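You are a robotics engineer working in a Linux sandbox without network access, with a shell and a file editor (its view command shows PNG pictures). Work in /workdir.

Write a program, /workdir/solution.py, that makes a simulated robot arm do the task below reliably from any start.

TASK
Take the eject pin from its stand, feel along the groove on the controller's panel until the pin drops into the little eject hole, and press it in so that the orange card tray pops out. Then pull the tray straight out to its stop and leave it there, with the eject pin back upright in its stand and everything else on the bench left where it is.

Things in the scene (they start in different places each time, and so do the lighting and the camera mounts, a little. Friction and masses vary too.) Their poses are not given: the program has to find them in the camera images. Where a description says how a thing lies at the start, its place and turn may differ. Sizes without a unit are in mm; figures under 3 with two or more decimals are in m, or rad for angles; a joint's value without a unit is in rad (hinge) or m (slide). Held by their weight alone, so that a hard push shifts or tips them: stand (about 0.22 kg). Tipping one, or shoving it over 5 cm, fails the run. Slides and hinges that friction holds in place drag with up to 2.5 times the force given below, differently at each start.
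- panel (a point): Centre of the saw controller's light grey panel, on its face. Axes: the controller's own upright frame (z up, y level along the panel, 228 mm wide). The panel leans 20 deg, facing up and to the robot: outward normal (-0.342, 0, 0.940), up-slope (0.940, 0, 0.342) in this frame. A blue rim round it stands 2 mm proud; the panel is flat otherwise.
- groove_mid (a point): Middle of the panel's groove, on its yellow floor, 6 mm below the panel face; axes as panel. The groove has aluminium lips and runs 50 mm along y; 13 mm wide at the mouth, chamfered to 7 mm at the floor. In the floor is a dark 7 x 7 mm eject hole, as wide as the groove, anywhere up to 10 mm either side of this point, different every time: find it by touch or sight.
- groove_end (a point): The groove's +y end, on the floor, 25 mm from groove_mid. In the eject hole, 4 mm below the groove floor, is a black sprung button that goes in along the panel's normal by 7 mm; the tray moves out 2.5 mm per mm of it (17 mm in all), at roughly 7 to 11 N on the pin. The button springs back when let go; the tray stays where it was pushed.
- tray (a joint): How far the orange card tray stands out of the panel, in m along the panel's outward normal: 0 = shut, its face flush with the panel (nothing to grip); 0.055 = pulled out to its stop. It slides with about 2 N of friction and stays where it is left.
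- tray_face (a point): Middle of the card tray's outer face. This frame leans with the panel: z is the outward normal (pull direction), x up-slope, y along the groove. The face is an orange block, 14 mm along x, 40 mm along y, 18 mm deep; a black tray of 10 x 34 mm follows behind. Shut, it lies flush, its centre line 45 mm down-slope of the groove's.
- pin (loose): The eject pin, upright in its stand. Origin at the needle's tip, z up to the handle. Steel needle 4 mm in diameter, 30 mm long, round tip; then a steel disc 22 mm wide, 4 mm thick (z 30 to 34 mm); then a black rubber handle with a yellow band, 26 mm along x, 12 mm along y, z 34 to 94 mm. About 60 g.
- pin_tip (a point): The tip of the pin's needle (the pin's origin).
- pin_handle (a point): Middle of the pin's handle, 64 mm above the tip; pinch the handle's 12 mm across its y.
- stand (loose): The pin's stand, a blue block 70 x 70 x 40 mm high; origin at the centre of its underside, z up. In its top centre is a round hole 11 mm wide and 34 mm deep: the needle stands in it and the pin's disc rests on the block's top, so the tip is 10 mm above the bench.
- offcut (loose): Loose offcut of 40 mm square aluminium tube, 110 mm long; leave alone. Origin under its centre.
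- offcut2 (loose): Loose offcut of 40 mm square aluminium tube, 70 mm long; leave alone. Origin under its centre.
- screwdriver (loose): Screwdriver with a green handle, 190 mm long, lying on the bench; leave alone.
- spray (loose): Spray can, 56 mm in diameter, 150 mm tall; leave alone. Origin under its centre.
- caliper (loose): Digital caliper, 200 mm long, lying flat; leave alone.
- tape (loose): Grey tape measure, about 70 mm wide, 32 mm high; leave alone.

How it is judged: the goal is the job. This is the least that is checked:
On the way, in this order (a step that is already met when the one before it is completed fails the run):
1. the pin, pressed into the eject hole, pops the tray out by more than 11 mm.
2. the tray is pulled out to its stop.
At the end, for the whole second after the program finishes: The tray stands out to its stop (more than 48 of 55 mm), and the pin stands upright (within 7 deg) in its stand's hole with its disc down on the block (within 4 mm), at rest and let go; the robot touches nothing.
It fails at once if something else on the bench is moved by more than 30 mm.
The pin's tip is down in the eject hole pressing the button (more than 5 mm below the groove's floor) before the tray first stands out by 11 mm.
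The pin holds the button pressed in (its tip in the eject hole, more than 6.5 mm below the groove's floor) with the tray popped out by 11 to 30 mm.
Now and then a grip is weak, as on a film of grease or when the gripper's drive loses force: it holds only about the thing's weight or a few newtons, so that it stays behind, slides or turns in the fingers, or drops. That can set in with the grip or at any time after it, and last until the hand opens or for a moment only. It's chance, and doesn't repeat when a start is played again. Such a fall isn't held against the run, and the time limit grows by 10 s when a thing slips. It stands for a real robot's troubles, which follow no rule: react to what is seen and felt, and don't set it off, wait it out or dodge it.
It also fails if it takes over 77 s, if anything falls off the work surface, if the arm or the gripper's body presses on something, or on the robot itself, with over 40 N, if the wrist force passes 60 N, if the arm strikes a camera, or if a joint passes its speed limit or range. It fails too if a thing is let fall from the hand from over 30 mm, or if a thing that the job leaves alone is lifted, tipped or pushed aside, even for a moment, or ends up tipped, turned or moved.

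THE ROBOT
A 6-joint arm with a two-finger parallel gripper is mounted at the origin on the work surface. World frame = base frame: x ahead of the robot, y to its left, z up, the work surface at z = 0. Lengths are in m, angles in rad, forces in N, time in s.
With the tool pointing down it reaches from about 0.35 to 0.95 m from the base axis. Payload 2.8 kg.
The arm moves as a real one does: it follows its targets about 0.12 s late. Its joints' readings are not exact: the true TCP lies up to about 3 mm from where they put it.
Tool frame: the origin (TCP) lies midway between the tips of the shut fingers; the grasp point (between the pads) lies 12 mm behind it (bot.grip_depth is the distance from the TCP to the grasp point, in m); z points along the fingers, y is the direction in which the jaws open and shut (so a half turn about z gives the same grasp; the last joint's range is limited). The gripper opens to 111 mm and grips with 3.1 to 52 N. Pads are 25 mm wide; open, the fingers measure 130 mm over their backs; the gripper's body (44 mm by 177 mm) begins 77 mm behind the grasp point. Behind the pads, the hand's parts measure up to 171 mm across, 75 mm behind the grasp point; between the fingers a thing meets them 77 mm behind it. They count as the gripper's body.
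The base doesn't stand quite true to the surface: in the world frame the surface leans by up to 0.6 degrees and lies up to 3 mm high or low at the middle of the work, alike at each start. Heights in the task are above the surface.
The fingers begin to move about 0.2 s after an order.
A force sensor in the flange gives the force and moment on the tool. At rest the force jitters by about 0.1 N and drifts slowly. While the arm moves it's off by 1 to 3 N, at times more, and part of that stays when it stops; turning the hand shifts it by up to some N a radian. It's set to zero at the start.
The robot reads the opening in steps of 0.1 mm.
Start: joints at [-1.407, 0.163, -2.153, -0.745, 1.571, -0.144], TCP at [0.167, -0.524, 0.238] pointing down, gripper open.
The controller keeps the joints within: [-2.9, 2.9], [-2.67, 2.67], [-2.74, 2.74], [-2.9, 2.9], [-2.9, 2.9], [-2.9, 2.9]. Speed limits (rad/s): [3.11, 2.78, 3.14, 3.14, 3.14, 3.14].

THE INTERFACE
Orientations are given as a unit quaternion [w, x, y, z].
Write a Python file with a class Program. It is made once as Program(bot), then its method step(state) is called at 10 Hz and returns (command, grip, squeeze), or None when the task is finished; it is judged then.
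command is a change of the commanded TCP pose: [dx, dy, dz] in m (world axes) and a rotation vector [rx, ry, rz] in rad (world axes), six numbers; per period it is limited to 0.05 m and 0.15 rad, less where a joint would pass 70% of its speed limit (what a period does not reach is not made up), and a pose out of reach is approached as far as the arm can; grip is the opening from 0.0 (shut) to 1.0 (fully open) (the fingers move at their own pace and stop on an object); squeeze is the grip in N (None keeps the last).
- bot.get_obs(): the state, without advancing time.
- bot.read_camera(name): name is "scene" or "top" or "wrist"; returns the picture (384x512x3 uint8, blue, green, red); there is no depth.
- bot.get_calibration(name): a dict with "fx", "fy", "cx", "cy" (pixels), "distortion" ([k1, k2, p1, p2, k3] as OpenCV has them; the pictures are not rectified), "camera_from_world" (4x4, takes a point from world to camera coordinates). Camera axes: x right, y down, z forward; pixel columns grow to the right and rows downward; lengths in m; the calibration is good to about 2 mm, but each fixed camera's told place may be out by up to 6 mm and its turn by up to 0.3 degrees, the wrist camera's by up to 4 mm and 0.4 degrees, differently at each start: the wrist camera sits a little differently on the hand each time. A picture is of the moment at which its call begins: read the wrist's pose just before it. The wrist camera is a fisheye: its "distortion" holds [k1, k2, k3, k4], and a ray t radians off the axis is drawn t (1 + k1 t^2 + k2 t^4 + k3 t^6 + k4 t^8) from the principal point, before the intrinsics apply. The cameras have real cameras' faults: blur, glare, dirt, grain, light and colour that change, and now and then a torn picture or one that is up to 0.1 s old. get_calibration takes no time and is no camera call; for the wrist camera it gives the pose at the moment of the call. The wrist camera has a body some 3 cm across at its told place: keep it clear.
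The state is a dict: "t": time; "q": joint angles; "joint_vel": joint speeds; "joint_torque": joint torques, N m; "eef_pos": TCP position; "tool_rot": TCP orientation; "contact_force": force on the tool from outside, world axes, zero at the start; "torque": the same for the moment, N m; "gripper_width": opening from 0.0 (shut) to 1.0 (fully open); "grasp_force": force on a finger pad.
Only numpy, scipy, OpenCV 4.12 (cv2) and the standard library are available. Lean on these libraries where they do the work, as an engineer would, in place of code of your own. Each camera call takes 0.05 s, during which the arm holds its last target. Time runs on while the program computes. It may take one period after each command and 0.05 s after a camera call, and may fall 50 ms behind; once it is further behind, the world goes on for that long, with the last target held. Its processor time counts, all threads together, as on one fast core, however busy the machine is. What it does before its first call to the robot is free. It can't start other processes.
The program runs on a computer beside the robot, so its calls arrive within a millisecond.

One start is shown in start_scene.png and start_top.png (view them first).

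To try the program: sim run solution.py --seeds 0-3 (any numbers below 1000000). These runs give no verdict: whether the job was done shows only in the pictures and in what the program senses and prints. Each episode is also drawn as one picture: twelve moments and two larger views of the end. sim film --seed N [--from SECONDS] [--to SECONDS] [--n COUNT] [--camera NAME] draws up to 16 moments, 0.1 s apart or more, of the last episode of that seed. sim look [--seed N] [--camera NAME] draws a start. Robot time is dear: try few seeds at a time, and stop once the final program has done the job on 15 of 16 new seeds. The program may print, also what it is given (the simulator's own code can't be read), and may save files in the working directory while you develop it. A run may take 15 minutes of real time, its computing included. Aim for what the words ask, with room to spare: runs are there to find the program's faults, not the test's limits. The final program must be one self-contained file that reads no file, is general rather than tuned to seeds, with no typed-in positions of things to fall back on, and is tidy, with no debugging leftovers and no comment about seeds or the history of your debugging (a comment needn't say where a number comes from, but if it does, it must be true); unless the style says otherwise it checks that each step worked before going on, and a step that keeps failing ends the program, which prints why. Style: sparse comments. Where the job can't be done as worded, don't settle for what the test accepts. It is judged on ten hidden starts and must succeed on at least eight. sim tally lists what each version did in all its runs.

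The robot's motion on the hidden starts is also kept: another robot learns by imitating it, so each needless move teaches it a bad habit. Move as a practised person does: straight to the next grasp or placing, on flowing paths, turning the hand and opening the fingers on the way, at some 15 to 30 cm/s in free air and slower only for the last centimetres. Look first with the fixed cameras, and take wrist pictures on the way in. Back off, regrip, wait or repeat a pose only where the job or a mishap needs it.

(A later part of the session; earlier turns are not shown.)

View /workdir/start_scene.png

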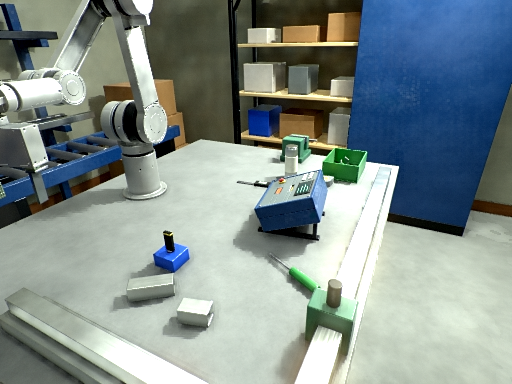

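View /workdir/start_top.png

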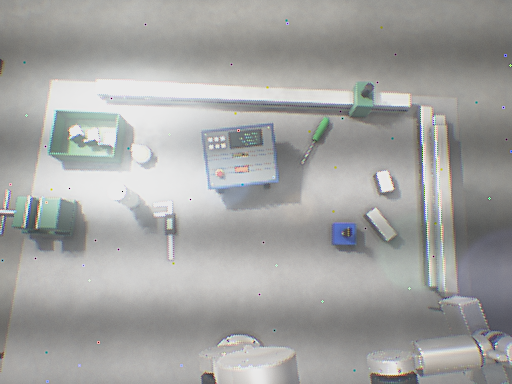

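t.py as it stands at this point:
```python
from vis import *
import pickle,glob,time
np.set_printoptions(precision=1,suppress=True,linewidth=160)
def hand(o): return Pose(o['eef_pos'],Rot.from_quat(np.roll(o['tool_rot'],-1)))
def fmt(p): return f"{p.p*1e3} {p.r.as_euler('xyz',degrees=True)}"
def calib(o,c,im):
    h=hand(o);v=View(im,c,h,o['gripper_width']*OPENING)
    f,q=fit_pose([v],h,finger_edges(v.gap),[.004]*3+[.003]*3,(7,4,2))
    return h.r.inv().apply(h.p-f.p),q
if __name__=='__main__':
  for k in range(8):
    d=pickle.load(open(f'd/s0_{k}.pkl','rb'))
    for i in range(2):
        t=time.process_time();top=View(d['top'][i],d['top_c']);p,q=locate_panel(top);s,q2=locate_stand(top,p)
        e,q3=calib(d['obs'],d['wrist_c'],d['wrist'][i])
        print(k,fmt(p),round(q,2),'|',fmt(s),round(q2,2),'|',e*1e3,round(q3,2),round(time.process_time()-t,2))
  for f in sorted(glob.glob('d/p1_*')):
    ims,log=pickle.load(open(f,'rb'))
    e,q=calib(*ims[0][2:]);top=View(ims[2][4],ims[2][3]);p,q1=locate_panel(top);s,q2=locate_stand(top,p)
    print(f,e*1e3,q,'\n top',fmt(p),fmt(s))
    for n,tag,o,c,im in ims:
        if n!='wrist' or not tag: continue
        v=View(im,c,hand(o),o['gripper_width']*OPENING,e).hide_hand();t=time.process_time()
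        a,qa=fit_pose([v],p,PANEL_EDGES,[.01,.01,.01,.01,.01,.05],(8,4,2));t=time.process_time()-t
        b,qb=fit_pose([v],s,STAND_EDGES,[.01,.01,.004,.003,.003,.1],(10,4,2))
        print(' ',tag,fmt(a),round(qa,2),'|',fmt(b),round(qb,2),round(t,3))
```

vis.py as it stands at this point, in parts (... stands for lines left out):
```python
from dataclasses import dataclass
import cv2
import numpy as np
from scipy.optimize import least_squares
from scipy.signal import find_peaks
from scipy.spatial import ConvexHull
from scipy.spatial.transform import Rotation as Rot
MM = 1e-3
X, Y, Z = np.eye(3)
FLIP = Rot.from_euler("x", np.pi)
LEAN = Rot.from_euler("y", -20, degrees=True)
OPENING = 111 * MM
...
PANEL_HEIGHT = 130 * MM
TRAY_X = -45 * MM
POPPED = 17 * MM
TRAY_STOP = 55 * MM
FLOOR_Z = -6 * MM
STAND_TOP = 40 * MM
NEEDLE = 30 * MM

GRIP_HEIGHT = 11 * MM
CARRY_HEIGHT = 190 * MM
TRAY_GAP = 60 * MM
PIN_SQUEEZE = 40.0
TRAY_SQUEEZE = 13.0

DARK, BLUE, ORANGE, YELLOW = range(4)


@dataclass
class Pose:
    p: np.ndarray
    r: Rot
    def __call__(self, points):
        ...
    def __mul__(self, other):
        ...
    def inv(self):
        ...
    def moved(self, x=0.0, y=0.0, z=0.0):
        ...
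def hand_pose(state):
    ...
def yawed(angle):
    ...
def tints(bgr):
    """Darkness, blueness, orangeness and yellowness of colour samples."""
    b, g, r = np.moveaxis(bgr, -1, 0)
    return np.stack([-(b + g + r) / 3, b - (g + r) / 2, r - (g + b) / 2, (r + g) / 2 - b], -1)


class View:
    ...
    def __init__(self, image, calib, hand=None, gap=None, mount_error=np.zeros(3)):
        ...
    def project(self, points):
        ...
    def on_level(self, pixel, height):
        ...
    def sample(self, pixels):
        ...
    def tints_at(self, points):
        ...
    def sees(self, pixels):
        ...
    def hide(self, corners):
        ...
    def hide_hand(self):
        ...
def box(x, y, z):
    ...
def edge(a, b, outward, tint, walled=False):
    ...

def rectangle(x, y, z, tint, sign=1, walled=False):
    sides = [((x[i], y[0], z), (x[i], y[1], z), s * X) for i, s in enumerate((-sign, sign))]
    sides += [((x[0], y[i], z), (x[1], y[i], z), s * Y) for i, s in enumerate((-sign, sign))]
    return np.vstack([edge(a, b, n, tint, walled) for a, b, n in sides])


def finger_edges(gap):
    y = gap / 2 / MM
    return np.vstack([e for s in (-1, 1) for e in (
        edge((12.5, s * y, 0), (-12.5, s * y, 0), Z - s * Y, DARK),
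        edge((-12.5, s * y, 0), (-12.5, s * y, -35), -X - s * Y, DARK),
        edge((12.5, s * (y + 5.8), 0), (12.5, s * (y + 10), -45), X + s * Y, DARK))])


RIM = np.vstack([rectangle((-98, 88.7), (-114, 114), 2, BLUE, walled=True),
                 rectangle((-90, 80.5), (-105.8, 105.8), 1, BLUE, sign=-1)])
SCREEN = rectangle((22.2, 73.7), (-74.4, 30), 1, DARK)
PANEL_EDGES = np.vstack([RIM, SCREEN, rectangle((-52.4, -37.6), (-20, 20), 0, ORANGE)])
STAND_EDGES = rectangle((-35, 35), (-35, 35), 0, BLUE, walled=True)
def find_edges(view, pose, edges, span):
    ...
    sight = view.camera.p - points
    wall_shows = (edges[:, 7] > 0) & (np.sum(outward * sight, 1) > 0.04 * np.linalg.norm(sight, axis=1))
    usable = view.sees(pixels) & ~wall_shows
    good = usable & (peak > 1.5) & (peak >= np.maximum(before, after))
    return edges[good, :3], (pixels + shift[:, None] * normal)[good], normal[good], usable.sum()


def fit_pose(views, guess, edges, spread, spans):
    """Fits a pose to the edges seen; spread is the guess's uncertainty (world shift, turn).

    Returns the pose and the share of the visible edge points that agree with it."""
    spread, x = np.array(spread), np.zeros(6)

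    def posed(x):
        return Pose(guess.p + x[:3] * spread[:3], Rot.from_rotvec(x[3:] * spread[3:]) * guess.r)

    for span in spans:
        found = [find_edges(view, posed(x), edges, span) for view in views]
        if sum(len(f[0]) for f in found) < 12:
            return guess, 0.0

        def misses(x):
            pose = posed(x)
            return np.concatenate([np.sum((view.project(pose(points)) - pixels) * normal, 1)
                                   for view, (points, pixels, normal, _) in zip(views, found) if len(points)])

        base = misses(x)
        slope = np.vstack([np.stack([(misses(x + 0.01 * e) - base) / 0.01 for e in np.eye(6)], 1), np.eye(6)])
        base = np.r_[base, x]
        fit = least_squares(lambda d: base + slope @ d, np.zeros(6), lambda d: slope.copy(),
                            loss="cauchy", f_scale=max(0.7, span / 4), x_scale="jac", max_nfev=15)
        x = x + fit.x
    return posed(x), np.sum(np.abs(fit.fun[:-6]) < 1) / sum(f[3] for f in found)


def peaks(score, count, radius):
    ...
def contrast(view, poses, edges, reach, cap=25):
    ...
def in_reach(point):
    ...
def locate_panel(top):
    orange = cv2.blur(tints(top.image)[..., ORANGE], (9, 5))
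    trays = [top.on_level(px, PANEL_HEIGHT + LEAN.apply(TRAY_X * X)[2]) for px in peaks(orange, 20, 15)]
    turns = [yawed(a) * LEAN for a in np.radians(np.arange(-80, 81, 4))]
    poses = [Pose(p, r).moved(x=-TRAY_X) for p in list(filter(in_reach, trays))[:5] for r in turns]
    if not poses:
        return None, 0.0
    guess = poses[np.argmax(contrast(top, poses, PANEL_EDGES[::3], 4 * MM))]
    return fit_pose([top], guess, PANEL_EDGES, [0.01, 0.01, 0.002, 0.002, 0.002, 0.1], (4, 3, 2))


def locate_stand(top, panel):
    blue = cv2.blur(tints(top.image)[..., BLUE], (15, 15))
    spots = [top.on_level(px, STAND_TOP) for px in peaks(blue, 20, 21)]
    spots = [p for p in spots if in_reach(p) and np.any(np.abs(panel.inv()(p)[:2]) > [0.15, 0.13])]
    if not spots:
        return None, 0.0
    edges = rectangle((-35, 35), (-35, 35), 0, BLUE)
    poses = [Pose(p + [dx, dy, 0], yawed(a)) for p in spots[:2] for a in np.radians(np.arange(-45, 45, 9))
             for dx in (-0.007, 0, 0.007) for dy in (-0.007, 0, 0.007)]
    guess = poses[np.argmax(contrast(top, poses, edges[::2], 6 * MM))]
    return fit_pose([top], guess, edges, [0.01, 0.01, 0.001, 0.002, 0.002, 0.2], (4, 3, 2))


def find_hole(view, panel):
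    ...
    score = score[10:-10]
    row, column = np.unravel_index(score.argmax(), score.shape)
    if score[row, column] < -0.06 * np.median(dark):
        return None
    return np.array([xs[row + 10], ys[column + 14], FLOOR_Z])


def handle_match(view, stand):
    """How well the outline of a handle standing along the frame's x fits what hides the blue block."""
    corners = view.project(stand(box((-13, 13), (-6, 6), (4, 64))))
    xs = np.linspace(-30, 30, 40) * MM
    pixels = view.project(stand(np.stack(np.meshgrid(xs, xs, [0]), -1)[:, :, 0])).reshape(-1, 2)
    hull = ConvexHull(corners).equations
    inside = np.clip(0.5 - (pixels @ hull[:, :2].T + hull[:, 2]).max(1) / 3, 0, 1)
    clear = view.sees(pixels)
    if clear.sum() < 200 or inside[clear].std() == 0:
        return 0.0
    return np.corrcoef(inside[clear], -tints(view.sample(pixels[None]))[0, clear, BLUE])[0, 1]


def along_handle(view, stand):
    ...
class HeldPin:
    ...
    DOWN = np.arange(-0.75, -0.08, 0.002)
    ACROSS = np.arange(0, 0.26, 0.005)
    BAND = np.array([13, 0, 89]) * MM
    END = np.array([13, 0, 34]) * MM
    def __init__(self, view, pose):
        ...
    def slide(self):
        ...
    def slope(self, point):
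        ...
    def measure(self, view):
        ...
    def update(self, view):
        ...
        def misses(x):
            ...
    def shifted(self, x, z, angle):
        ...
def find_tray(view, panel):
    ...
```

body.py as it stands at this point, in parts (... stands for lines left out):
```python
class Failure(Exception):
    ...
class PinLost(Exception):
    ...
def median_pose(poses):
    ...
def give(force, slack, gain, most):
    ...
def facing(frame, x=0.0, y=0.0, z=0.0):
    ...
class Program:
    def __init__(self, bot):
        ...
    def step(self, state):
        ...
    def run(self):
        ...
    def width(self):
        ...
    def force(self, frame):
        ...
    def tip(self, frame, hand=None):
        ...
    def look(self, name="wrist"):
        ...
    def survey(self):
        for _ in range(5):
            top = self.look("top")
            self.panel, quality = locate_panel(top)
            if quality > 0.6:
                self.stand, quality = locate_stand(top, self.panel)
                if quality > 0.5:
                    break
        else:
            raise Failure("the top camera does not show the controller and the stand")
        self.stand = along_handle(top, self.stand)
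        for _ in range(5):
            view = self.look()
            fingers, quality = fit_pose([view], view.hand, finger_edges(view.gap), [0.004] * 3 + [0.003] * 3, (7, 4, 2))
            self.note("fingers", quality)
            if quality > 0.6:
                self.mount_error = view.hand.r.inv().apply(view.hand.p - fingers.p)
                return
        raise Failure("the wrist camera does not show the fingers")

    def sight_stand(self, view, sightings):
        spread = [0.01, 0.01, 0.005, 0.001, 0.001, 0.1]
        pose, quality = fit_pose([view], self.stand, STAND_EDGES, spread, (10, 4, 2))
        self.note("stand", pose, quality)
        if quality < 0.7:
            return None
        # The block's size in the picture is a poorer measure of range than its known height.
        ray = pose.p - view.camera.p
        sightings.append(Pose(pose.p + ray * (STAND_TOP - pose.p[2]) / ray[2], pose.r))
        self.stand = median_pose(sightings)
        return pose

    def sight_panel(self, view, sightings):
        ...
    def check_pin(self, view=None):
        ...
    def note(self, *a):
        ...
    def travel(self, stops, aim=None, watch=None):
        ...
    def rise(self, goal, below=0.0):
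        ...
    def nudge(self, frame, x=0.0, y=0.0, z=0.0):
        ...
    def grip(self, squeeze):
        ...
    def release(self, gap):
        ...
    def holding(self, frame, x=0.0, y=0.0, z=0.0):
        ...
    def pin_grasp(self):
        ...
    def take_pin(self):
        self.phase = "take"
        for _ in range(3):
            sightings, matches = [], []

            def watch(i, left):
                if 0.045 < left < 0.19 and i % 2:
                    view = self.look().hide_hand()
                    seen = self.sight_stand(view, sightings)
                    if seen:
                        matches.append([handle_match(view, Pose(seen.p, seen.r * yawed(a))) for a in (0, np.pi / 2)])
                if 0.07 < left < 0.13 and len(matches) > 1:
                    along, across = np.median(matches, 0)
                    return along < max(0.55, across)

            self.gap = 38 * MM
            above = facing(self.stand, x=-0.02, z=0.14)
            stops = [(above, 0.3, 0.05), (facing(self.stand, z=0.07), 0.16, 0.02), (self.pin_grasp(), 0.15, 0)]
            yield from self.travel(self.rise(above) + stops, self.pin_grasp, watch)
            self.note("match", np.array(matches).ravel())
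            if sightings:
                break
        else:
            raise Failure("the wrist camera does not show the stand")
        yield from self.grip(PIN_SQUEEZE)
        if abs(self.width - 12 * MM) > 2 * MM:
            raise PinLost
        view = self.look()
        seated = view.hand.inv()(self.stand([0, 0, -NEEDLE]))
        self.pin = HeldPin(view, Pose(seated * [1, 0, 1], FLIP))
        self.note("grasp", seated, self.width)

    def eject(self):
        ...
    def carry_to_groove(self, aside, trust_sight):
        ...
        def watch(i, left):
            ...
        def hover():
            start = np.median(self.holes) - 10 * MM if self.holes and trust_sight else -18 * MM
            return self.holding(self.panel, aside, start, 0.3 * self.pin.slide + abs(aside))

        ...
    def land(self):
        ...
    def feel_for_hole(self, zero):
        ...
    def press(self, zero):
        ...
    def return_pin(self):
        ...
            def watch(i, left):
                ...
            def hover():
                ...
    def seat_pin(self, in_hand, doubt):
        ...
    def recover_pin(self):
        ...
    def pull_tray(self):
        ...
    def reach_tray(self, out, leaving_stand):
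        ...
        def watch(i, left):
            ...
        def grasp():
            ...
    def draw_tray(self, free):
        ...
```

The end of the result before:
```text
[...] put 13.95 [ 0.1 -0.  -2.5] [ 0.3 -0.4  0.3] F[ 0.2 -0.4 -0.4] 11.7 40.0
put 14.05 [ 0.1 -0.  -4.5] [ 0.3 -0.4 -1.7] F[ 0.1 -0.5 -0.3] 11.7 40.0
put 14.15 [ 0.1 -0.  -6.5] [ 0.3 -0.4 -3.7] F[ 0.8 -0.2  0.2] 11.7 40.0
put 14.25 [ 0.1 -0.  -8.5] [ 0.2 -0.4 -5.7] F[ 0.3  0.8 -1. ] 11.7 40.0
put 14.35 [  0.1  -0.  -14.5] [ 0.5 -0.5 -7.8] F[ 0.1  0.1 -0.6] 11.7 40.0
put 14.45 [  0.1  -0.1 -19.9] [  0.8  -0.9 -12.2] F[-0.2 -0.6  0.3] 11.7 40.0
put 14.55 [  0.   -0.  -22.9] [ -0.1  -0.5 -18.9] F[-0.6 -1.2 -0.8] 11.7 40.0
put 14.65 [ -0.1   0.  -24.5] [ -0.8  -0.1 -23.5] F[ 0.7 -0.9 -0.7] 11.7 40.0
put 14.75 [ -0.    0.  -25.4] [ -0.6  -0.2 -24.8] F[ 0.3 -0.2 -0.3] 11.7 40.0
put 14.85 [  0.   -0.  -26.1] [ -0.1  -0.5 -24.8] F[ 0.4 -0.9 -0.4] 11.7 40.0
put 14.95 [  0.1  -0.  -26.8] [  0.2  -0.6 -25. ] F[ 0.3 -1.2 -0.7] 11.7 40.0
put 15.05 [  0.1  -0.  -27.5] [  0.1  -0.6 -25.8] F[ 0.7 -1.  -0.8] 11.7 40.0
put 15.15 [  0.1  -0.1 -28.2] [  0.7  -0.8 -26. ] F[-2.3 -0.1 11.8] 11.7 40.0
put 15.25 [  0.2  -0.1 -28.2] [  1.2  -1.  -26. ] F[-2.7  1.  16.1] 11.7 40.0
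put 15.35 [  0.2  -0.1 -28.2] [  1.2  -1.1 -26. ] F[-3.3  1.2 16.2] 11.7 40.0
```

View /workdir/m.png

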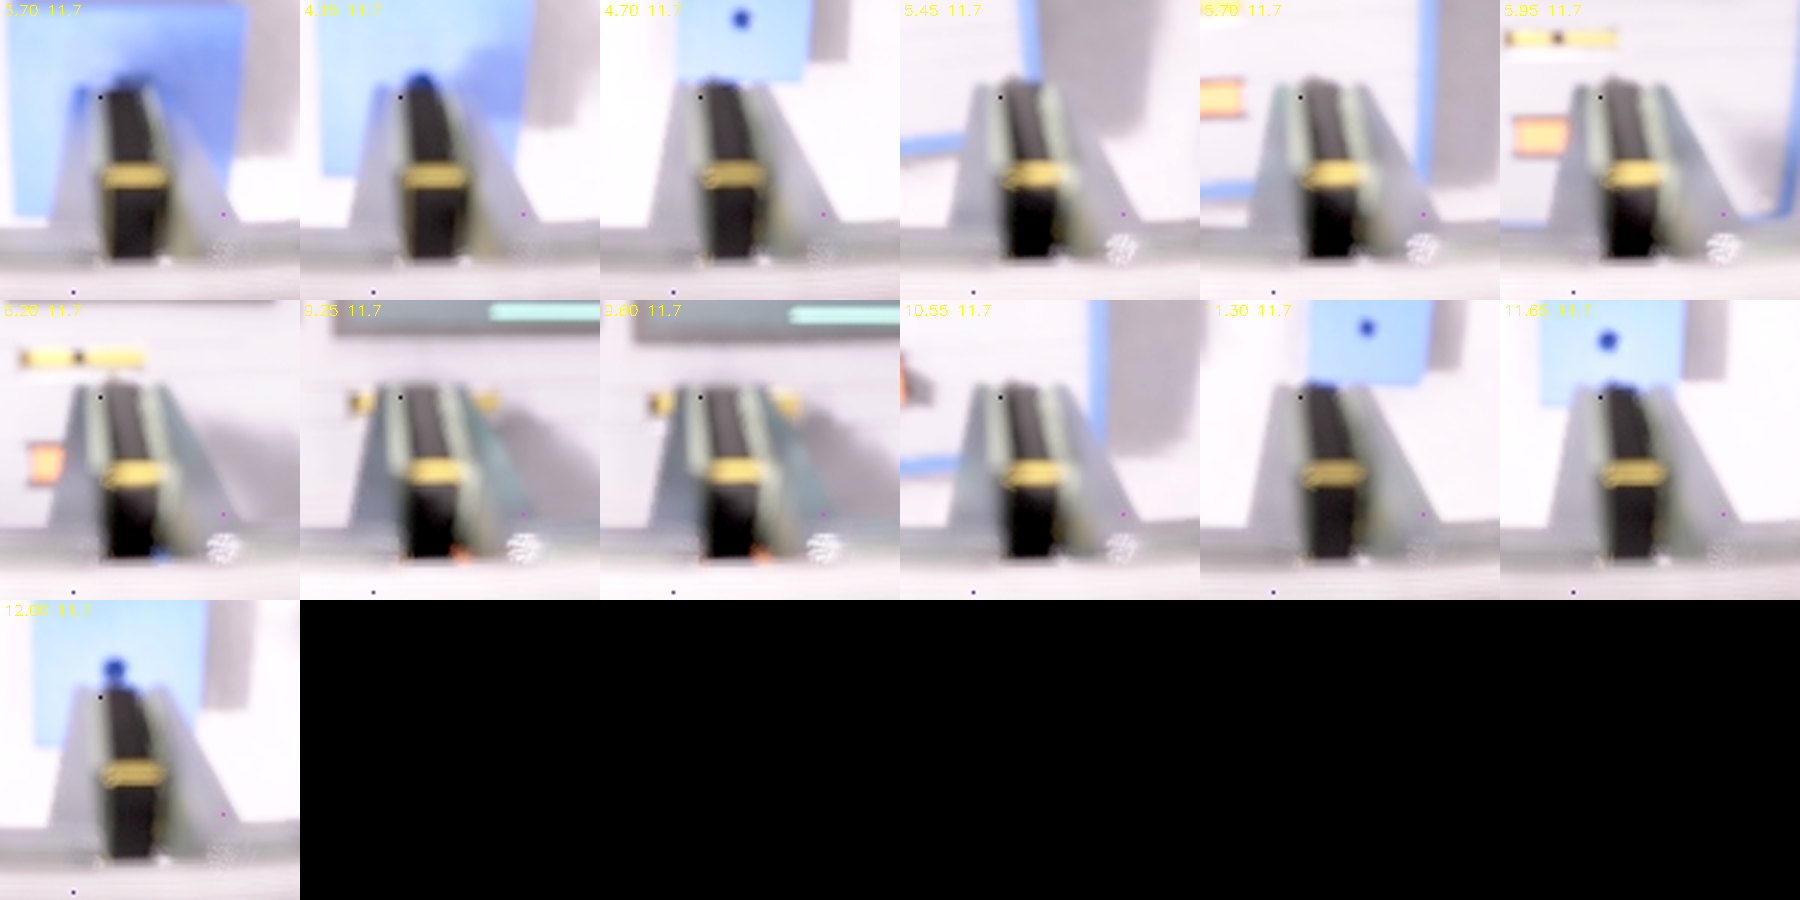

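```bash
cd /workdir; cp vis.py vis_old.py; python3 - <<'E'
s=open('vis.py').read()
a=s.index("def fit_pose");b=s.index("def peaks")
s=s[:a]+'''def fit_pose(view, guess, edges, spread, spans, bloom=0.0):
    """Fits a pose to the edges seen; returns it and the share of visible edge points that agree.

    spread is the guess's uncertainty (world shift, turn); bloom, in pixels, is that of a
    common outward shift of all edges, such as overexposure causes."""
    spread, x = np.array(spread), np.zeros(7)

    def posed(x):
        return Pose(guess.p + x[:3] * spread[:3], Rot.from_rotvec(x[3:6] * spread[3:]) * guess.r)

    for span in spans:
        points, pixels, normal, visible = find_edges(view, posed(x), edges, span)
        if len(points) < 12:
            return guess, 0.0

        def misses(x):
            return np.r_[np.sum((view.project(posed(x)(points)) - pixels) * normal, 1) + bloom * x[6], x]

        base = misses(x)
        slope = np.stack([(misses(x + 0.01 * e) - base) / 0.01 for e in np.eye(7)], 1)
        fit = least_squares(lambda d: base + slope @ d, np.zeros(7), lambda d: slope.copy(),
                            loss="cauchy", f_scale=max(0.7, span / 4), x_scale="jac", max_nfev=15)
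        x = x + fit.x
    return posed(x), np.sum(np.abs(fit.fun[:-7]) < 1) / visible


'''+s[b:]
s=s.replace("fit_pose([top]","fit_pose(top");open('vis.py','w').write(s)
s=open('body.py').read().replace("fit_pose([view]","fit_pose(view");open('body.py','w').write(s)
E
cat > t6.py <<'E'
from t import *
np.set_printoptions(precision=1,suppress=True,linewidth=200)
R=[]
for f in sorted(glob.glob('d/r_*')):
    ims,log,notes,err=pickle.load(open(f,'rb'));pn=Pose(*log[-1][3]);row=[]
    W=[x for x in ims if x[0]=='wrist'];o,c,im=W[0][2:];h=hand(o);v0=View(im,c,h,o['gripper_width']*OPENING)
    P=[x for x in W if x[1]=='totray'][-2:]
    if not P: continue
    for bl in (0,1.):
        fi,q=fit_pose(v0,h,finger_edges(v0.gap),[.004]*3+[.003]*3,(7,4,2),bl);e=h.r.inv().apply(h.p-fi.p);row+=[*e*1e3,q*10]
        for b2 in (0,.7):
            row.append(np.mean([fit_pose(View(x[4],x[3],hand(x[2]),.06,e).hide_hand(),pn,PANEL_EDGES,[.01,.01,.006,.004,.004,.05],(8,4,2),b2)[0].p[2] for x in P])*1e3)
    R.append(row);print(f[4:-4].ljust(11),np.array(row),np.median(im[200:260,220:320]))
print(np.mean(R,0),'\n',np.std(R,0))
E
python3 t6.py
```

```text
101_30_131  [ -1.   -1.9  -0.8   9.6 132.3 132.3  -1.   -1.9  -0.9   9.6 132.3 132.3] 185.0
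101_47_129  [  2.6   1.3   1.7  10.  132.  131.9   2.6   1.3   1.7  10.  131.9 131.9] 234.0
104_34_133  [ -3.    0.7   4.1   7.6 127.8 127.7  -2.7   1.6   0.1   7.6 131.6 131.5] 114.0
104_36_122  [ -2.    1.    2.8  10.  132.5 132.5  -1.9   1.1   3.1  10.  132.3 132.3] 46.0
105_51_126  [  0.2   0.3   3.6   9.8 130.5 130.5   0.2   0.2   3.7   9.8 130.4 130.4] 193.0
109_33_127  [ -0.6  -1.5   2.8   9.8 131.9 131.8  -0.7  -1.5   1.7  10.  132.9 132.9] 183.0
110_54_116  [ -0.8   0.5   2.6  10.  130.9 130.8  -0.8   0.5   2.1  10.  131.4 131.3] 64.0
111_37_135  [ -1.3   0.4  -1.9  10.  131.5 131.5  -1.4   0.4  -2.4  10.  132.  132. ] 224.0
111_49_117  [ -2.    0.3   2.    9.6 130.8 130.8  -2.1   0.3   1.3  10.  131.5 131.5] 56.0
116_43_120  [ -2.8  -2.6   1.6  10.  131.3 131.3  -2.8  -2.6   1.2  10.  131.7 131.7] 72.0
83_32_138   [ -1.    4.4   2.8   8.2 132.6 132.6  -0.9   4.5   3.1   8.2 132.3 132.3] 167.0
84_59_109   [  1.    3.1   1.5   8.4 130.8 130.7   0.7   3.    0.7   8.6 131.3 131.3] 110.0
85_54_130   [  1.4   1.2   2.7  10.  132.4 132.3   1.4   1.2   2.6  10.  132.5 132.4] 141.0
87_35_130   [  1.5   0.6  -0.9   9.8 132.4 132.4   1.5   0.7  -0.7   9.8 132.2 132.1] 147.0
88_45_139   [ -3.4  -0.4  -0.6  10.  132.1 132.   -3.5  -0.6  -1.2  10.  132.6 132.5] 56.0
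88_53_122   [  3.4   1.6   1.5   7.  133.8 133.7   0.7   1.8   0.8   7.6 133.6 133.4] 170.0
88_53_127   [  0.5  -0.   -0.3   9.2 132.  132.    0.3  -0.1  -1.    9.8 132.6 132.6] 55.0
90_46_118   [ -0.9   0.5   2.5   9.6 130.9 130.9  -1.    0.5   1.5  10.  131.8 131.8] 117.0
90_47_135   [ -0.6   1.6   1.5  10.  132.2 132.2  -0.7   1.5   0.8  10.  132.8 132.8] 123.0
90_53_117   [  2.4  -0.8   0.2  10.  131.5 131.3   2.3  -0.9  -0.4  10.  132.1 131.9] 226.0
90_57_129   [ -2.9   1.1   3.6  10.  132.2 132.1  -3.    1.1   3.   10.  132.7 132.7] 86.0
91_43_110   [  1.4   0.2   2.2   9.  131.8 131.8   1.3  -0.    1.1   9.2 132.8 132.7] 181.0
91_53_137   [ -0.9  -1.1   1.7   9.8 133.2 133.   -0.8  -1.1   1.4  10.  133.5 133.3] 159.0
92_47_113   [ -0.4  -0.8   4.4  10.  130.6 130.6  -0.5  -0.8   3.9  10.  131.1 131.1] 233.0
94_44_111   [ -1.    1.5   3.9   6.6 127.7 127.7   0.2   3.6  -0.5   5.8 132.3 132.3] 254.0
94_51_111   [  2.1  -0.    0.3   8.8 131.1 131.    2.   -0.1  -0.2   9.4 131.5 131.4] 169.0
96_43_121   [  1.5   3.2  -1.1  10.  131.6 131.4   1.5   3.2  -1.3  10.  131.9 131.7] 227.0
99_41_137   [  1.   -0.3   1.3   9.8 132.4 132.4   1.   -0.3   1.2   9.8 132.6 132.5] 146.0
[ -0.2   0.5   1.6   9.4 131.5 131.5  -0.3   0.6   0.9   9.5 132.1 132.1] 
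 [1.8 1.5 1.7 0.9 1.3 1.3 1.6 1.6 1.6 1.  0.7 0.7]
```

```bash
cd /workdir; cat > t7.py <<'E'
from t import *
out=[]
for k in '88_53_122 94_44_111 104_34_133 83_32_138 84_59_109 94_51_111'.split():
    ims=pickle.load(open(f'd/r_{k}.pkl','rb'))[0];o,c,im=[x for x in ims if x[0]=='wrist'][0][2:];h=hand(o);v=View(im,c,h,o['gripper_width']*OPENING)
    E=finger_edges(v.gap);fi,q=fit_pose(v,h,E,[.004]*3+[.003]*3,(7,4,2),1.)
    x=im[195:285,140:430].astype(np.float32); x=np.clip(x*240/np.percentile(x,99),0,255).astype(np.uint8);x=cv2.resize(x,None,fx=3.5,fy=3.5,interpolation=cv2.INTER_CUBIC)
    for P,col in ((v.project(fi(E[:,:3])),(0,0,255)),(find_edges(v,fi,E,3)[1],(0,160,0))):
        for p in P: cv2.circle(x,tuple(np.round((p-[140,195]+.5)*3.5-.5).astype(int)),2,col,-1)
    out.append(x)
cv2.imwrite('m.png',np.hstack([np.vstack(out[:3]),np.vstack(out[3:])]))
E
python3 t7.py
```

View /workdir/m.png

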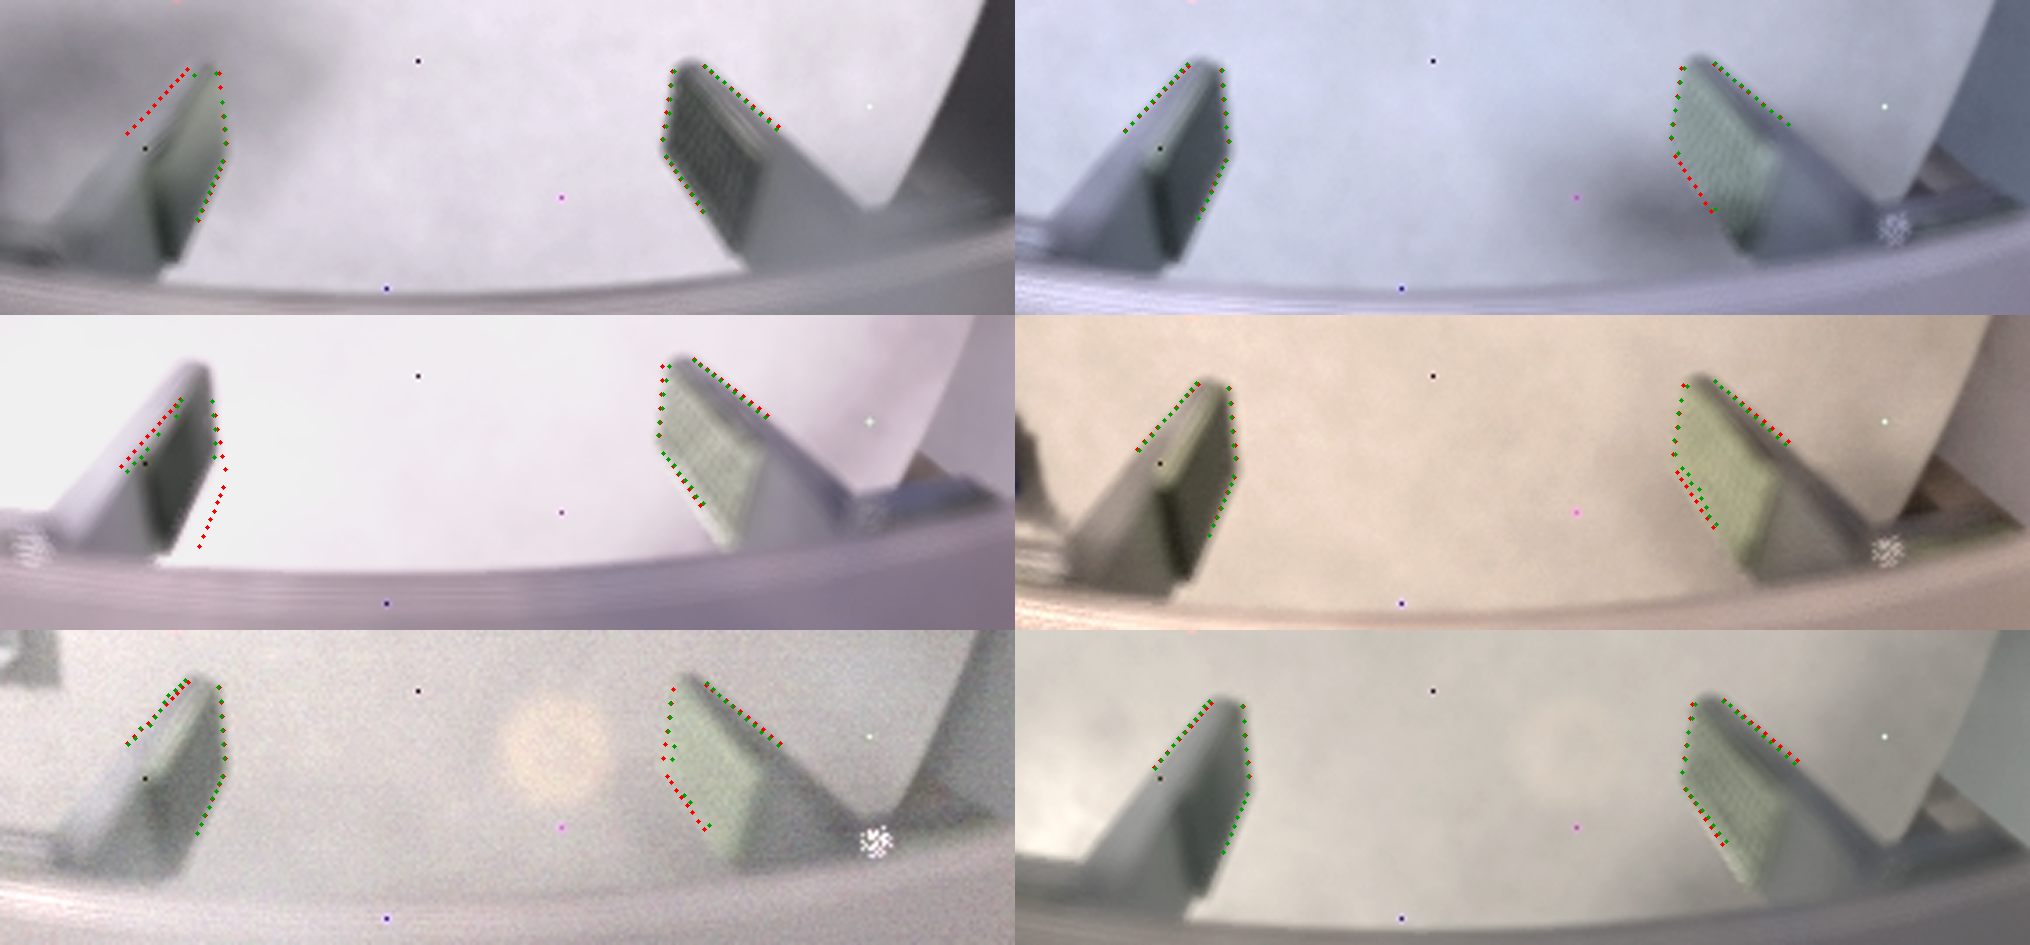

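```bash
cd /workdir; python3 - <<'E'
s=open('vis.py').read()
s=s.replace("""lambda d: slope.copy(),
                            loss=""","""lambda d: slope.copy(), (-3 - x, 3 - x),
                            loss=""")
s=s.replace("        x = x + fit.x\n","        x = np.clip(x + fit.x, -2.99, 2.99)\n")
s=s.replace("DARK, BLUE, ORANGE, YELLOW = range(4)","DARK, BLUE, ORANGE, YELLOW, OLIVE = range(5)")
s=s.replace('''"""Darkness, blueness, orangeness and yellowness of colour samples."""''','''"""How dark, blue, orange, yellow and olive the colour samples are."""''').replace("(r + g) / 2 - b], -1)","(r + g) / 2 - b, g - 2 * b], -1)")
a=s.index("def finger_edges");b=s.index("RIM =")
s=s[:a]+s[a:b].replace("DARK","OLIVE")+s[b:]
s=s.replace("def handle_match",'''def locate_camera(view):
    """The wrist camera's offset from its told place in the hand's frame, from the open fingers' outline."""
    edges, steps = finger_edges(view.gap), np.arange(-5, 5.1, 1) * MM
    poses = [view.hand.moved(x, y) for x in steps for y in steps]
    guess = poses[np.argmax(contrast(view, poses, edges, 1.2 * MM, 10))]
    fingers, quality = fit_pose(view, guess, edges, [0.002] * 6, (2.5, 2, 2), bloom=1.0)
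    return view.hand.r.inv().apply(view.hand.p - fingers.p), quality


def handle_match''')
open('vis.py','w').write(s)
s=open('body.py').read()
a=s.index("        for _ in range(5):\n            view = self.look()\n");b=s.index("    def sight_stand")
s=s[:a]+'''        for _ in range(3):
            error, quality = locate_camera(self.look())
            self.note("fingers", quality)
            if quality > 0.5:
                self.mount_error = error
                return

'''+s[b:]
open('body.py','w').write(s)
s=open('t6.py').read()
s=s.replace("for bl in (0,1.):","for bl in (0,):").replace("fi,q=fit_pose(v0,h,finger_edges(v0.gap),[.004]*3+[.003]*3,(7,4,2),bl);e=h.r.inv().apply(h.p-fi.p);","e,q=locate_camera(v0);").replace("for b2 in (0,.7):","for b2 in (0,):").replace("    R.append(row)","    row+=list(err*1e3);R.append(row)")
open('t6.py','w').write(s)
s=open('t7.py').read().replace("fi,q=fit_pose(v,h,E,[.004]*3+[.003]*3,(7,4,2),1.)","e,q=locate_camera(v);fi=h.moved(*-e)");open('t7.py','w').write(s)
E
python3 t6.py; python3 t7.py
```

View /workdir/m.png

```text
101_30_131  [  3.   -3.    0.    0.  132.8  -1.   -1.9  -0.8] 185.0
101_47_129  [  2.9   1.4   1.1   8.8 132.5   2.6   1.3   1.7] 234.0
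104_34_133  [ -2.8   2.   -1.4   6.8 133.   -3.    0.7   4.1] 114.0
104_36_122  [ -1.8   1.    2.6  10.  132.7  -2.    1.    2.8] 46.0
105_51_126  [  0.3   0.3   3.5  10.  130.7   0.2   0.3   3.6] 193.0
109_33_127  [  4.8  -2.   -0.6   3.4 137.   -0.6  -1.5   2.8] 183.0
110_54_116  [ -0.8   0.5   2.    9.8 131.6  -0.8   0.5   2.6] 64.0
111_37_135  [  6.3   0.5  -0.4   3.6 132.8  -1.3   0.4  -1.9] 224.0
111_49_117  [ -2.    0.3   1.4   9.8 131.4  -2.    0.3   2. ] 56.0
116_43_120  [ -2.7  -2.5   1.1   9.6 131.8  -2.8  -2.6   1.6] 72.0
83_32_138   [ -1.2   4.3   2.2   9.4 133.1  -1.    4.4   2.8] 167.0
84_59_109   [  0.9   3.    0.5  10.  131.6   1.    3.1   1.5] 110.0
85_54_130   [  1.5   1.2   2.5  10.  132.5   1.4   1.2   2.7] 141.0
87_35_130   [  1.6   0.7  -0.7  10.  132.3   1.5   0.6  -0.9] 147.0
88_45_139   [  0.    0.    0.    0.  132.8  -3.4  -0.4  -0.6] 56.0
88_53_122   [  5.5   1.5   0.4   3.4 135.5   3.4   1.6   1.5] 170.0
88_53_127   [  0.4  -0.   -0.6   9.8 132.2   0.5  -0.   -0.3] 55.0
90_46_118   [  2.1  -2.6  -4.6   6.  138.6  -0.9   0.5   2.5] 117.0
90_47_135   [ -0.6   1.5   0.8  10.  132.8  -0.6   1.6   1.5] 123.0
90_53_117   [  2.4  -0.7  -0.2   9.8 131.9   2.4  -0.8   0.2] 226.0
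90_57_129   [  1.2   0.9   0.4   3.2 136.5  -2.9   1.1   3.6] 86.0
91_43_110   [  4.8  -3.4  -6.    7.  140.5   1.4   0.2   2.2] 181.0
91_53_137   [  4.2  -1.2   0.5   2.8 136.1  -0.9  -1.1   1.7] 159.0
92_47_113   [  2.7  -1.1   0.8   3.4 135.   -0.4  -0.8   4.4] 233.0
94_44_111   [ -3.8   3.5  -1.    8.8 131.3  -1.    1.5   3.9] 254.0
94_51_111   [  2.1   0.   -0.1   9.8 131.5   2.1  -0.    0.3] 169.0
96_43_121   [  1.6   3.2  -1.3  10.  131.8   1.5   3.2  -1.1] 227.0
99_41_137   [  1.   -0.2   0.8   9.6 132.9   1.   -0.3   1.3] 146.0
[  1.2   0.3   0.1   7.3 133.4  -0.2   0.5   1.6] 
 [2.6 1.9 1.9 3.3 2.4 1.8 1.5 1.7]
```

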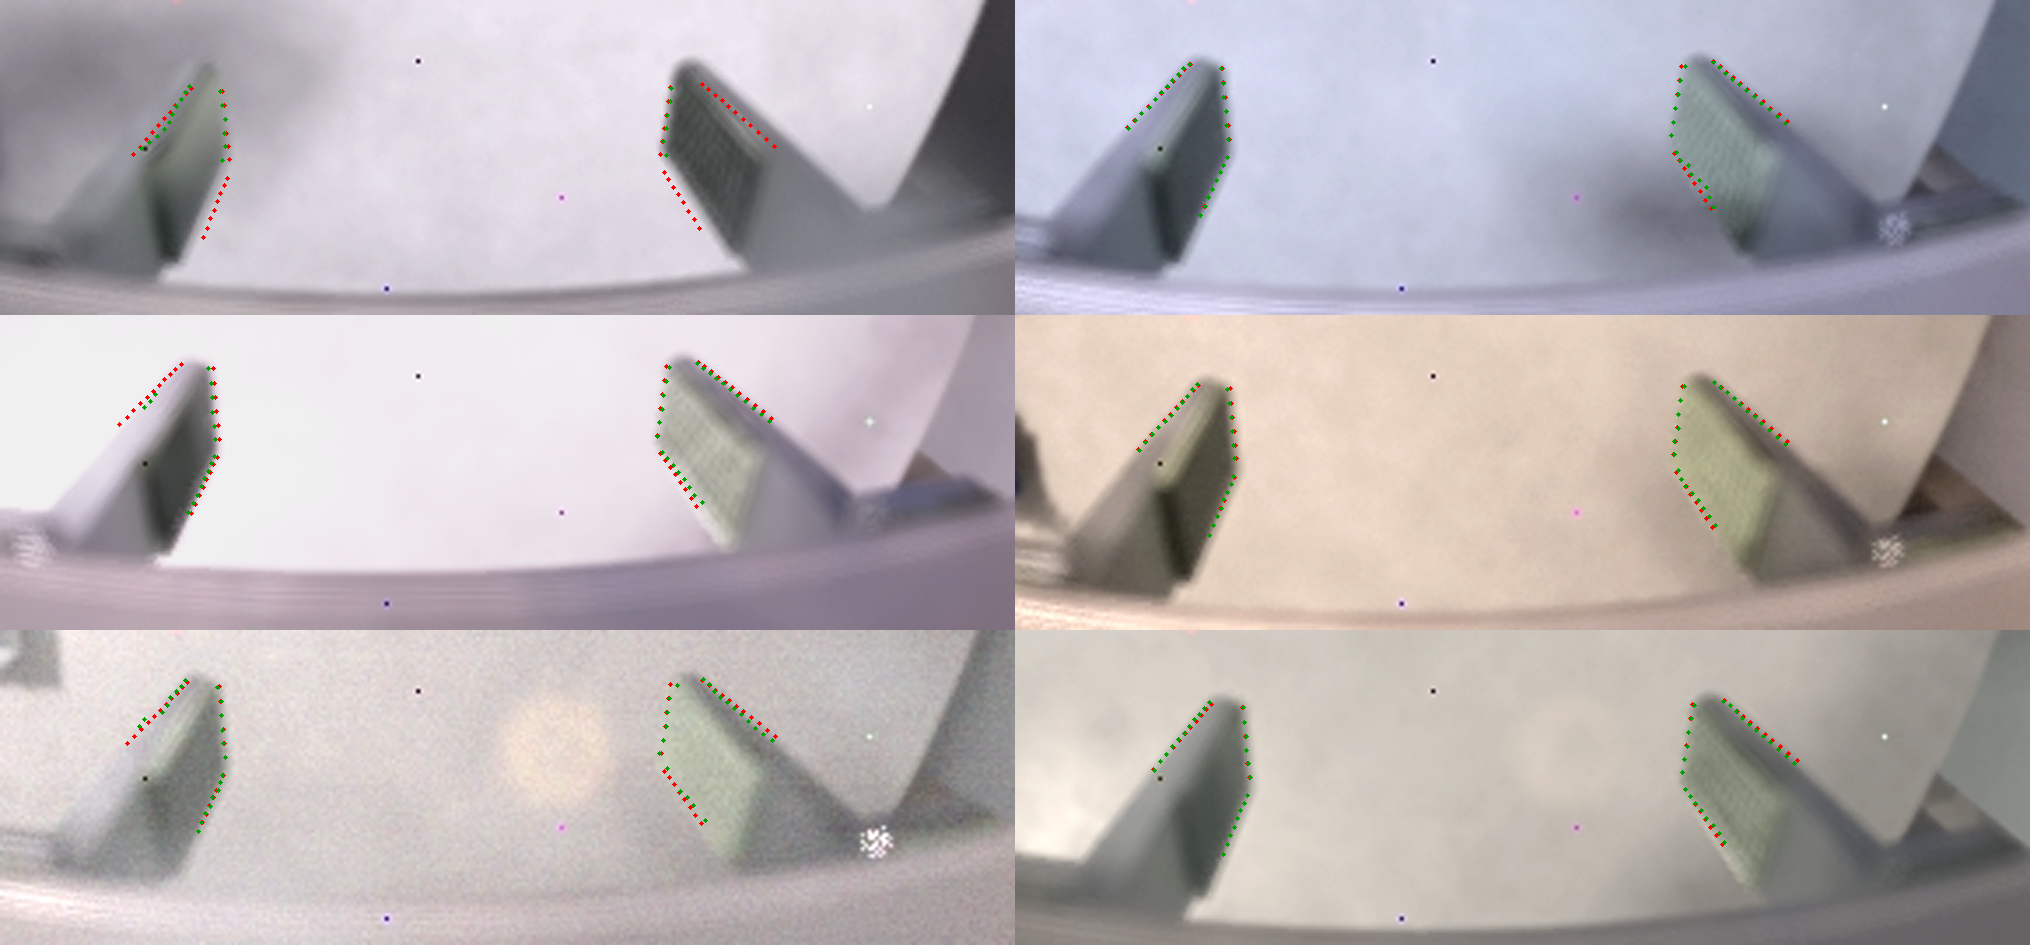

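```bash
cd /workdir; python3 - <<'E'
s=open('vis.py').read()
a=s.index("def finger_edges");b=s.index("RIM =")
s=s[:a]+s[a:b].replace("OLIVE","tint").replace("(gap)","(gap, tint)")+s[b:]
a=s.index("    edges, steps = finger_edges");b=s.index("    return view.hand.r.inv().apply(view.hand.p - fingers.p)")
s=s[:a]+'''    fits = [fit_pose(view, view.hand.moved(x), finger_edges(view.gap, tint), [0.003] * 3 + [0.002] * 3, spans, bloom=0.7)
            for tint in (DARK, OLIVE) for x, spans in ((0, (7, 4, 2)), (-3 * MM, (5, 3, 2)), (3 * MM, (5, 3, 2)))]
    fingers, quality = max(fits, key=lambda fit: fit[1])
'''+s[b:]
open('vis.py','w').write(s)
E
sed -i 's/finger_edges(v.gap)/finger_edges(v.gap,0)/' t7.py; python3 t6.py; python3 t7.py
```

View /workdir/m.png

```text
101_30_131  [ -1.   -1.9  -0.6  10.  132.1  -1.   -1.9  -0.8] 185.0
101_47_129  [  2.6   1.5   1.7   9.8 131.9   2.6   1.3   1.7] 234.0
104_34_133  [ -2.9   2.   -1.2   7.6 132.8  -3.    0.7   4.1] 114.0
104_36_122  [ -1.9   1.1   2.9  10.  132.4  -2.    1.    2.8] 46.0
105_51_126  [  0.3   0.3   3.7   9.8 130.5   0.2   0.3   3.6] 193.0
109_33_127  [ -0.7  -1.5   1.9  10.  132.7  -0.6  -1.5   2.8] 183.0
110_54_116  [ -0.8   0.5   2.2  10.  131.4  -0.8   0.5   2.6] 64.0
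111_37_135  [ -1.4   0.4  -2.3  10.  131.8  -1.3   0.4  -1.9] 224.0
111_49_117  [ -2.1   0.3   1.3  10.  131.4  -2.    0.3   2. ] 56.0
116_43_120  [ -2.7  -2.5   1.3   9.6 131.6  -2.8  -2.6   1.6] 72.0
83_32_138   [ -1.2   4.4   2.5   9.2 132.8  -1.    4.4   2.8] 167.0
84_59_109   [  0.9   3.    0.7  10.  131.5   1.    3.1   1.5] 110.0
85_54_130   [  1.4   1.2   2.6  10.  132.5   1.4   1.2   2.7] 141.0
87_35_130   [  1.6   0.7  -0.7  10.  132.2   1.5   0.6  -0.9] 147.0
88_45_139   [ -3.4  -0.5  -1.   10.  132.4  -3.4  -0.4  -0.6] 56.0
88_53_122   [  0.8   1.7   0.8   7.8 133.6   3.4   1.6   1.5] 170.0
88_53_127   [  0.3  -0.   -0.7  10.  132.3   0.5  -0.   -0.3] 55.0
90_46_118   [ -1.    0.5   1.5  10.  131.8  -0.9   0.5   2.5] 117.0
90_47_135   [ -0.7   1.5   0.8  10.  132.8  -0.6   1.6   1.5] 123.0
90_53_117   [  2.4  -0.7  -0.4   9.8 132.1   2.4  -0.8   0.2] 226.0
90_57_129   [ -2.9   1.1   2.8  10.  132.8  -2.9   1.1   3.6] 86.0
91_43_110   [  1.3  -0.    1.    9.  132.8   1.4   0.2   2.2] 181.0
91_53_137   [ -0.8  -1.1   1.4  10.  133.5  -0.9  -1.1   1.7] 159.0
92_47_113   [ -0.5  -0.8   4.   10.  131.   -0.4  -0.8   4.4] 233.0
94_44_111   [ -3.9   3.4  -1.1  10.  131.3  -1.    1.5   3.9] 254.0
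94_51_111   [  2.1  -0.   -0.2   9.8 131.5   2.1  -0.    0.3] 169.0
96_43_121   [  1.5   3.2  -1.2  10.  131.8   1.5   3.2  -1.1] 227.0
99_41_137   [  1.   -0.3   1.2   9.8 132.6   1.   -0.3   1.3] 146.0
[ -0.4   0.6   0.9   9.7 132.1  -0.2   0.5   1.6] 
 [1.8 1.6 1.6 0.6 0.7 1.8 1.5 1.7]
```

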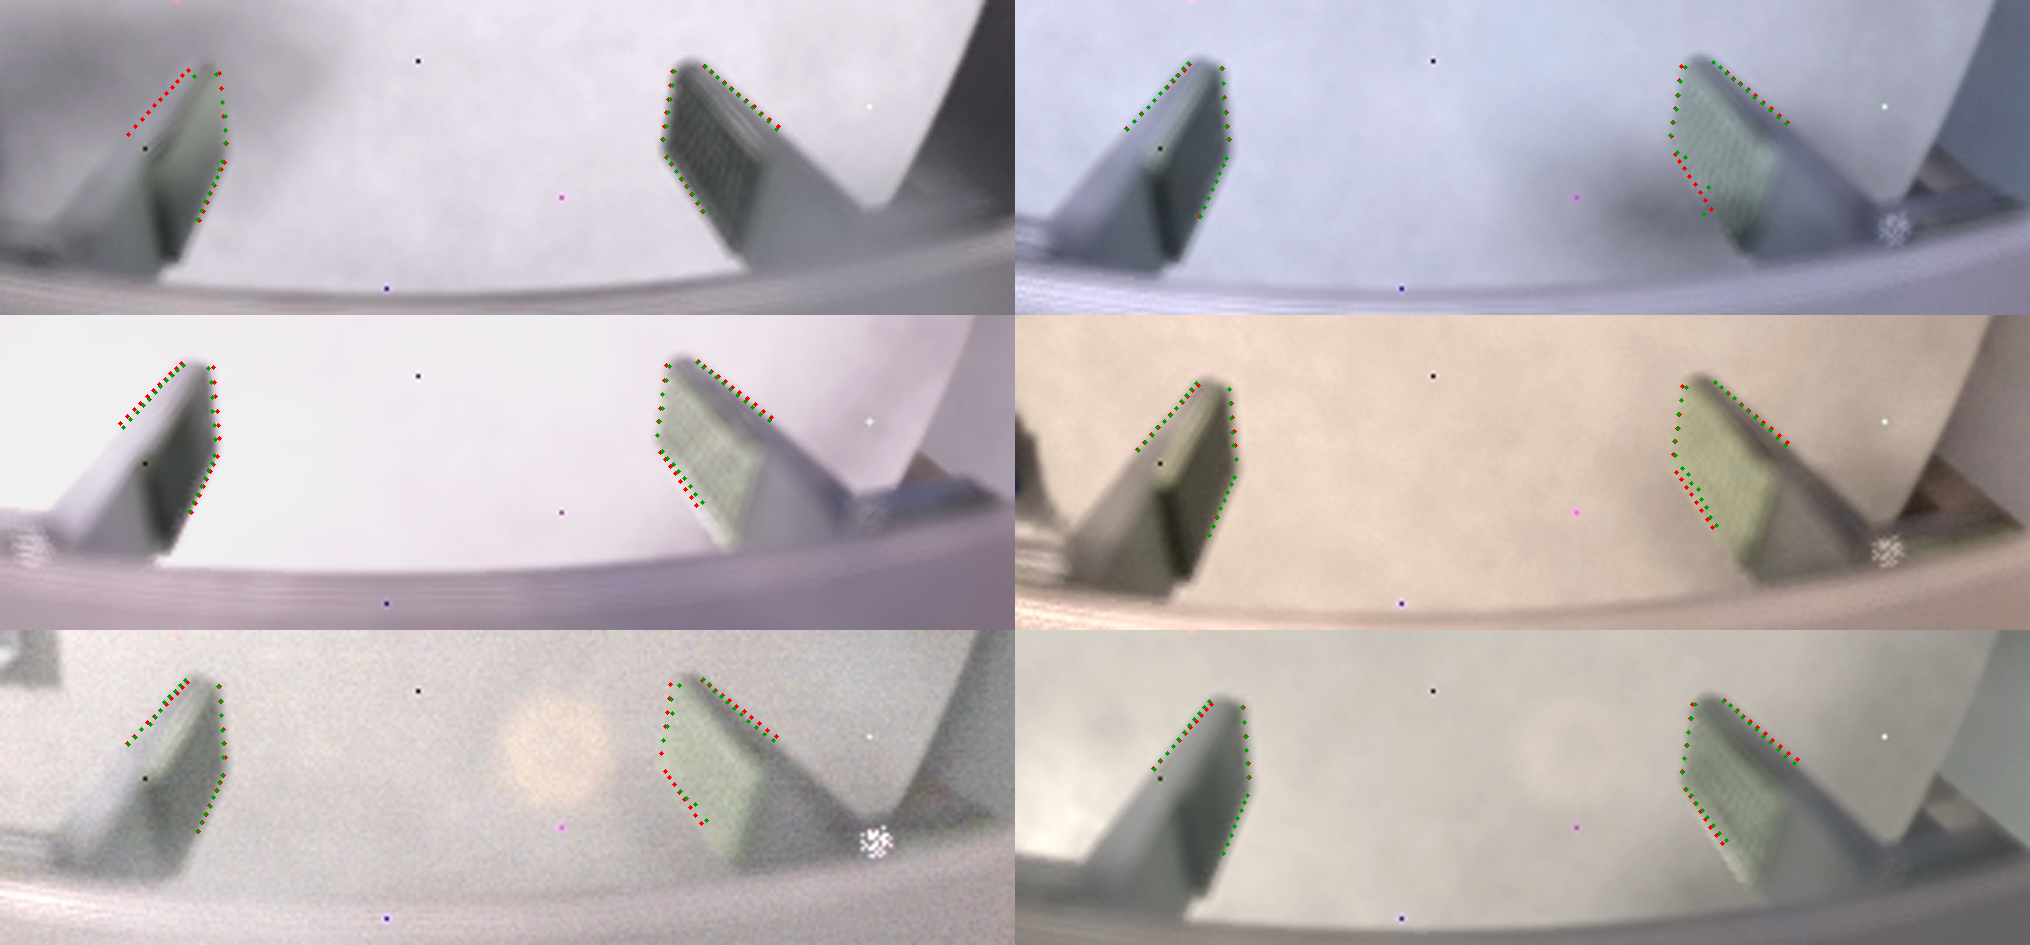

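```bash
cd /workdir; sed -i 's/return self.holding(self.panel, aside, start,/return self.holding(self.panel, aside - 0.7 * MM, start,/' body.py
cat > fault.py <<'E'


_Q = Program
class Program(_Q):
    count = 0
    def step(s, st):
        r = super().step(st)
        if r is not None and (s.count or getattr(s, 'phase', '') == FAULT[0]):
            s.count += 1
            if FAULT[1] <= s.count < FAULT[1] + FAULT[2]: r = (r[0], FAULT[3] / 111, r[2])
        return r
E
cat > f.sh <<'E'
# usage: f.sh seed phase tick duration gap
(cat vis.py mot.py body.py dev.py fault.py; echo "FAULT=('$2',$3,$4,$5)") > forced_$1.py
sim run forced_$1.py --seeds $1 | grep -v -e printed -e match -e weak -e '^1 run'
E
for a in "40 carry 1 4 18" "41 carry 11 3 18" "42 carry 21 3 18" "43 back 1 4 18" "44 back 17 3 18"; do bash f.sh $a; done
```

```text
seed 40: ran (7.55 s)
  peaks (forces smoothed over 0.04 s; joint_speed as a share of its limit): {'wrist_N': 2.16, 'joint_speed': 0.32}
    Stopped: pin lost
    log 97_52_126
    3.60 grasp [-0.0005  0.0001  0.0421] 0.0117
    4.05 SLIP [-2.5  0.  73.1] [1.8e+02 1.0e-01 0.0e+00]
    4.50 LOST
seed 40 drawn, picture: /workdir/pics/film_47_40.png
seed 41: ran (8.75 s)
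  peaks (forces smoothed over 0.04 s; joint_speed as a share of its limit): {'wrist_N': 1.66, 'joint_speed': 0.42}
    Stopped: pin lost
    log 93_35_139
    4.00 grasp [-0.0002 -0.0009  0.0424] 0.0117
    5.90 LOST
seed 41 drawn, picture: /workdir/pics/film_48_41.png
seed 42: ran (9.9 s)
  peaks (forces smoothed over 0.04 s; joint_speed as a share of its limit): {'wrist_N': 1.89, 'joint_speed': 0.51}
    Stopped: pin lost
    log 85_44_121
    3.80 grasp [ 0.0002 -0.0008  0.0423] 0.0117
    4.25 SLIP [-2.5  0.  57.9] [180.   -1.2   0. ]
    6.85 LOST
seed 42 drawn, picture: /workdir/pics/film_49_42.png
seed 43: ran (13.75 s)
  peaks (forces smoothed over 0.04 s; joint_speed as a share of its limit): {'wrist_N': 16.07, 'joint_speed': 0.31}
    Stopped: pin lost
    log 102_52_122
    3.90 grasp [-0.0007 -0.0015  0.0425] 0.0117
    8.95 drop [ 0.0013 -0.0084 -0.0087] -0.0065
    10.05 pressed 0.0055 [ 5.6595 -2.8138 14.3561] [-0.0027 -0.0041 -0.0181]
    10.90 LOST
seed 43 drawn, picture: /workdir/pics/film_50_43.png
seed 44: ran (16.1 s)
  peaks (forces smoothed over 0.04 s; joint_speed as a share of its limit): {'wrist_N': 21.39, 'joint_speed': 0.36}
    Stopped: pin lost
    log 108_43_115
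    3.90 grasp [-0.0004 -0.0006  0.042 ] 0.0117
    8.85 drop [ 0.0011  0.0046 -0.0092] 0.0070
    10.35 pressed 0.0075 [-0.3625 -0.0208 18.2103] [-0.0018  0.0083 -0.0201]
    12.40 SLIP [-2.6  0.  92.5] [180.    1.8   0. ]
    12.85 LOST
seed 44 drawn, picture: /workdir/pics/film_51_44.png
```

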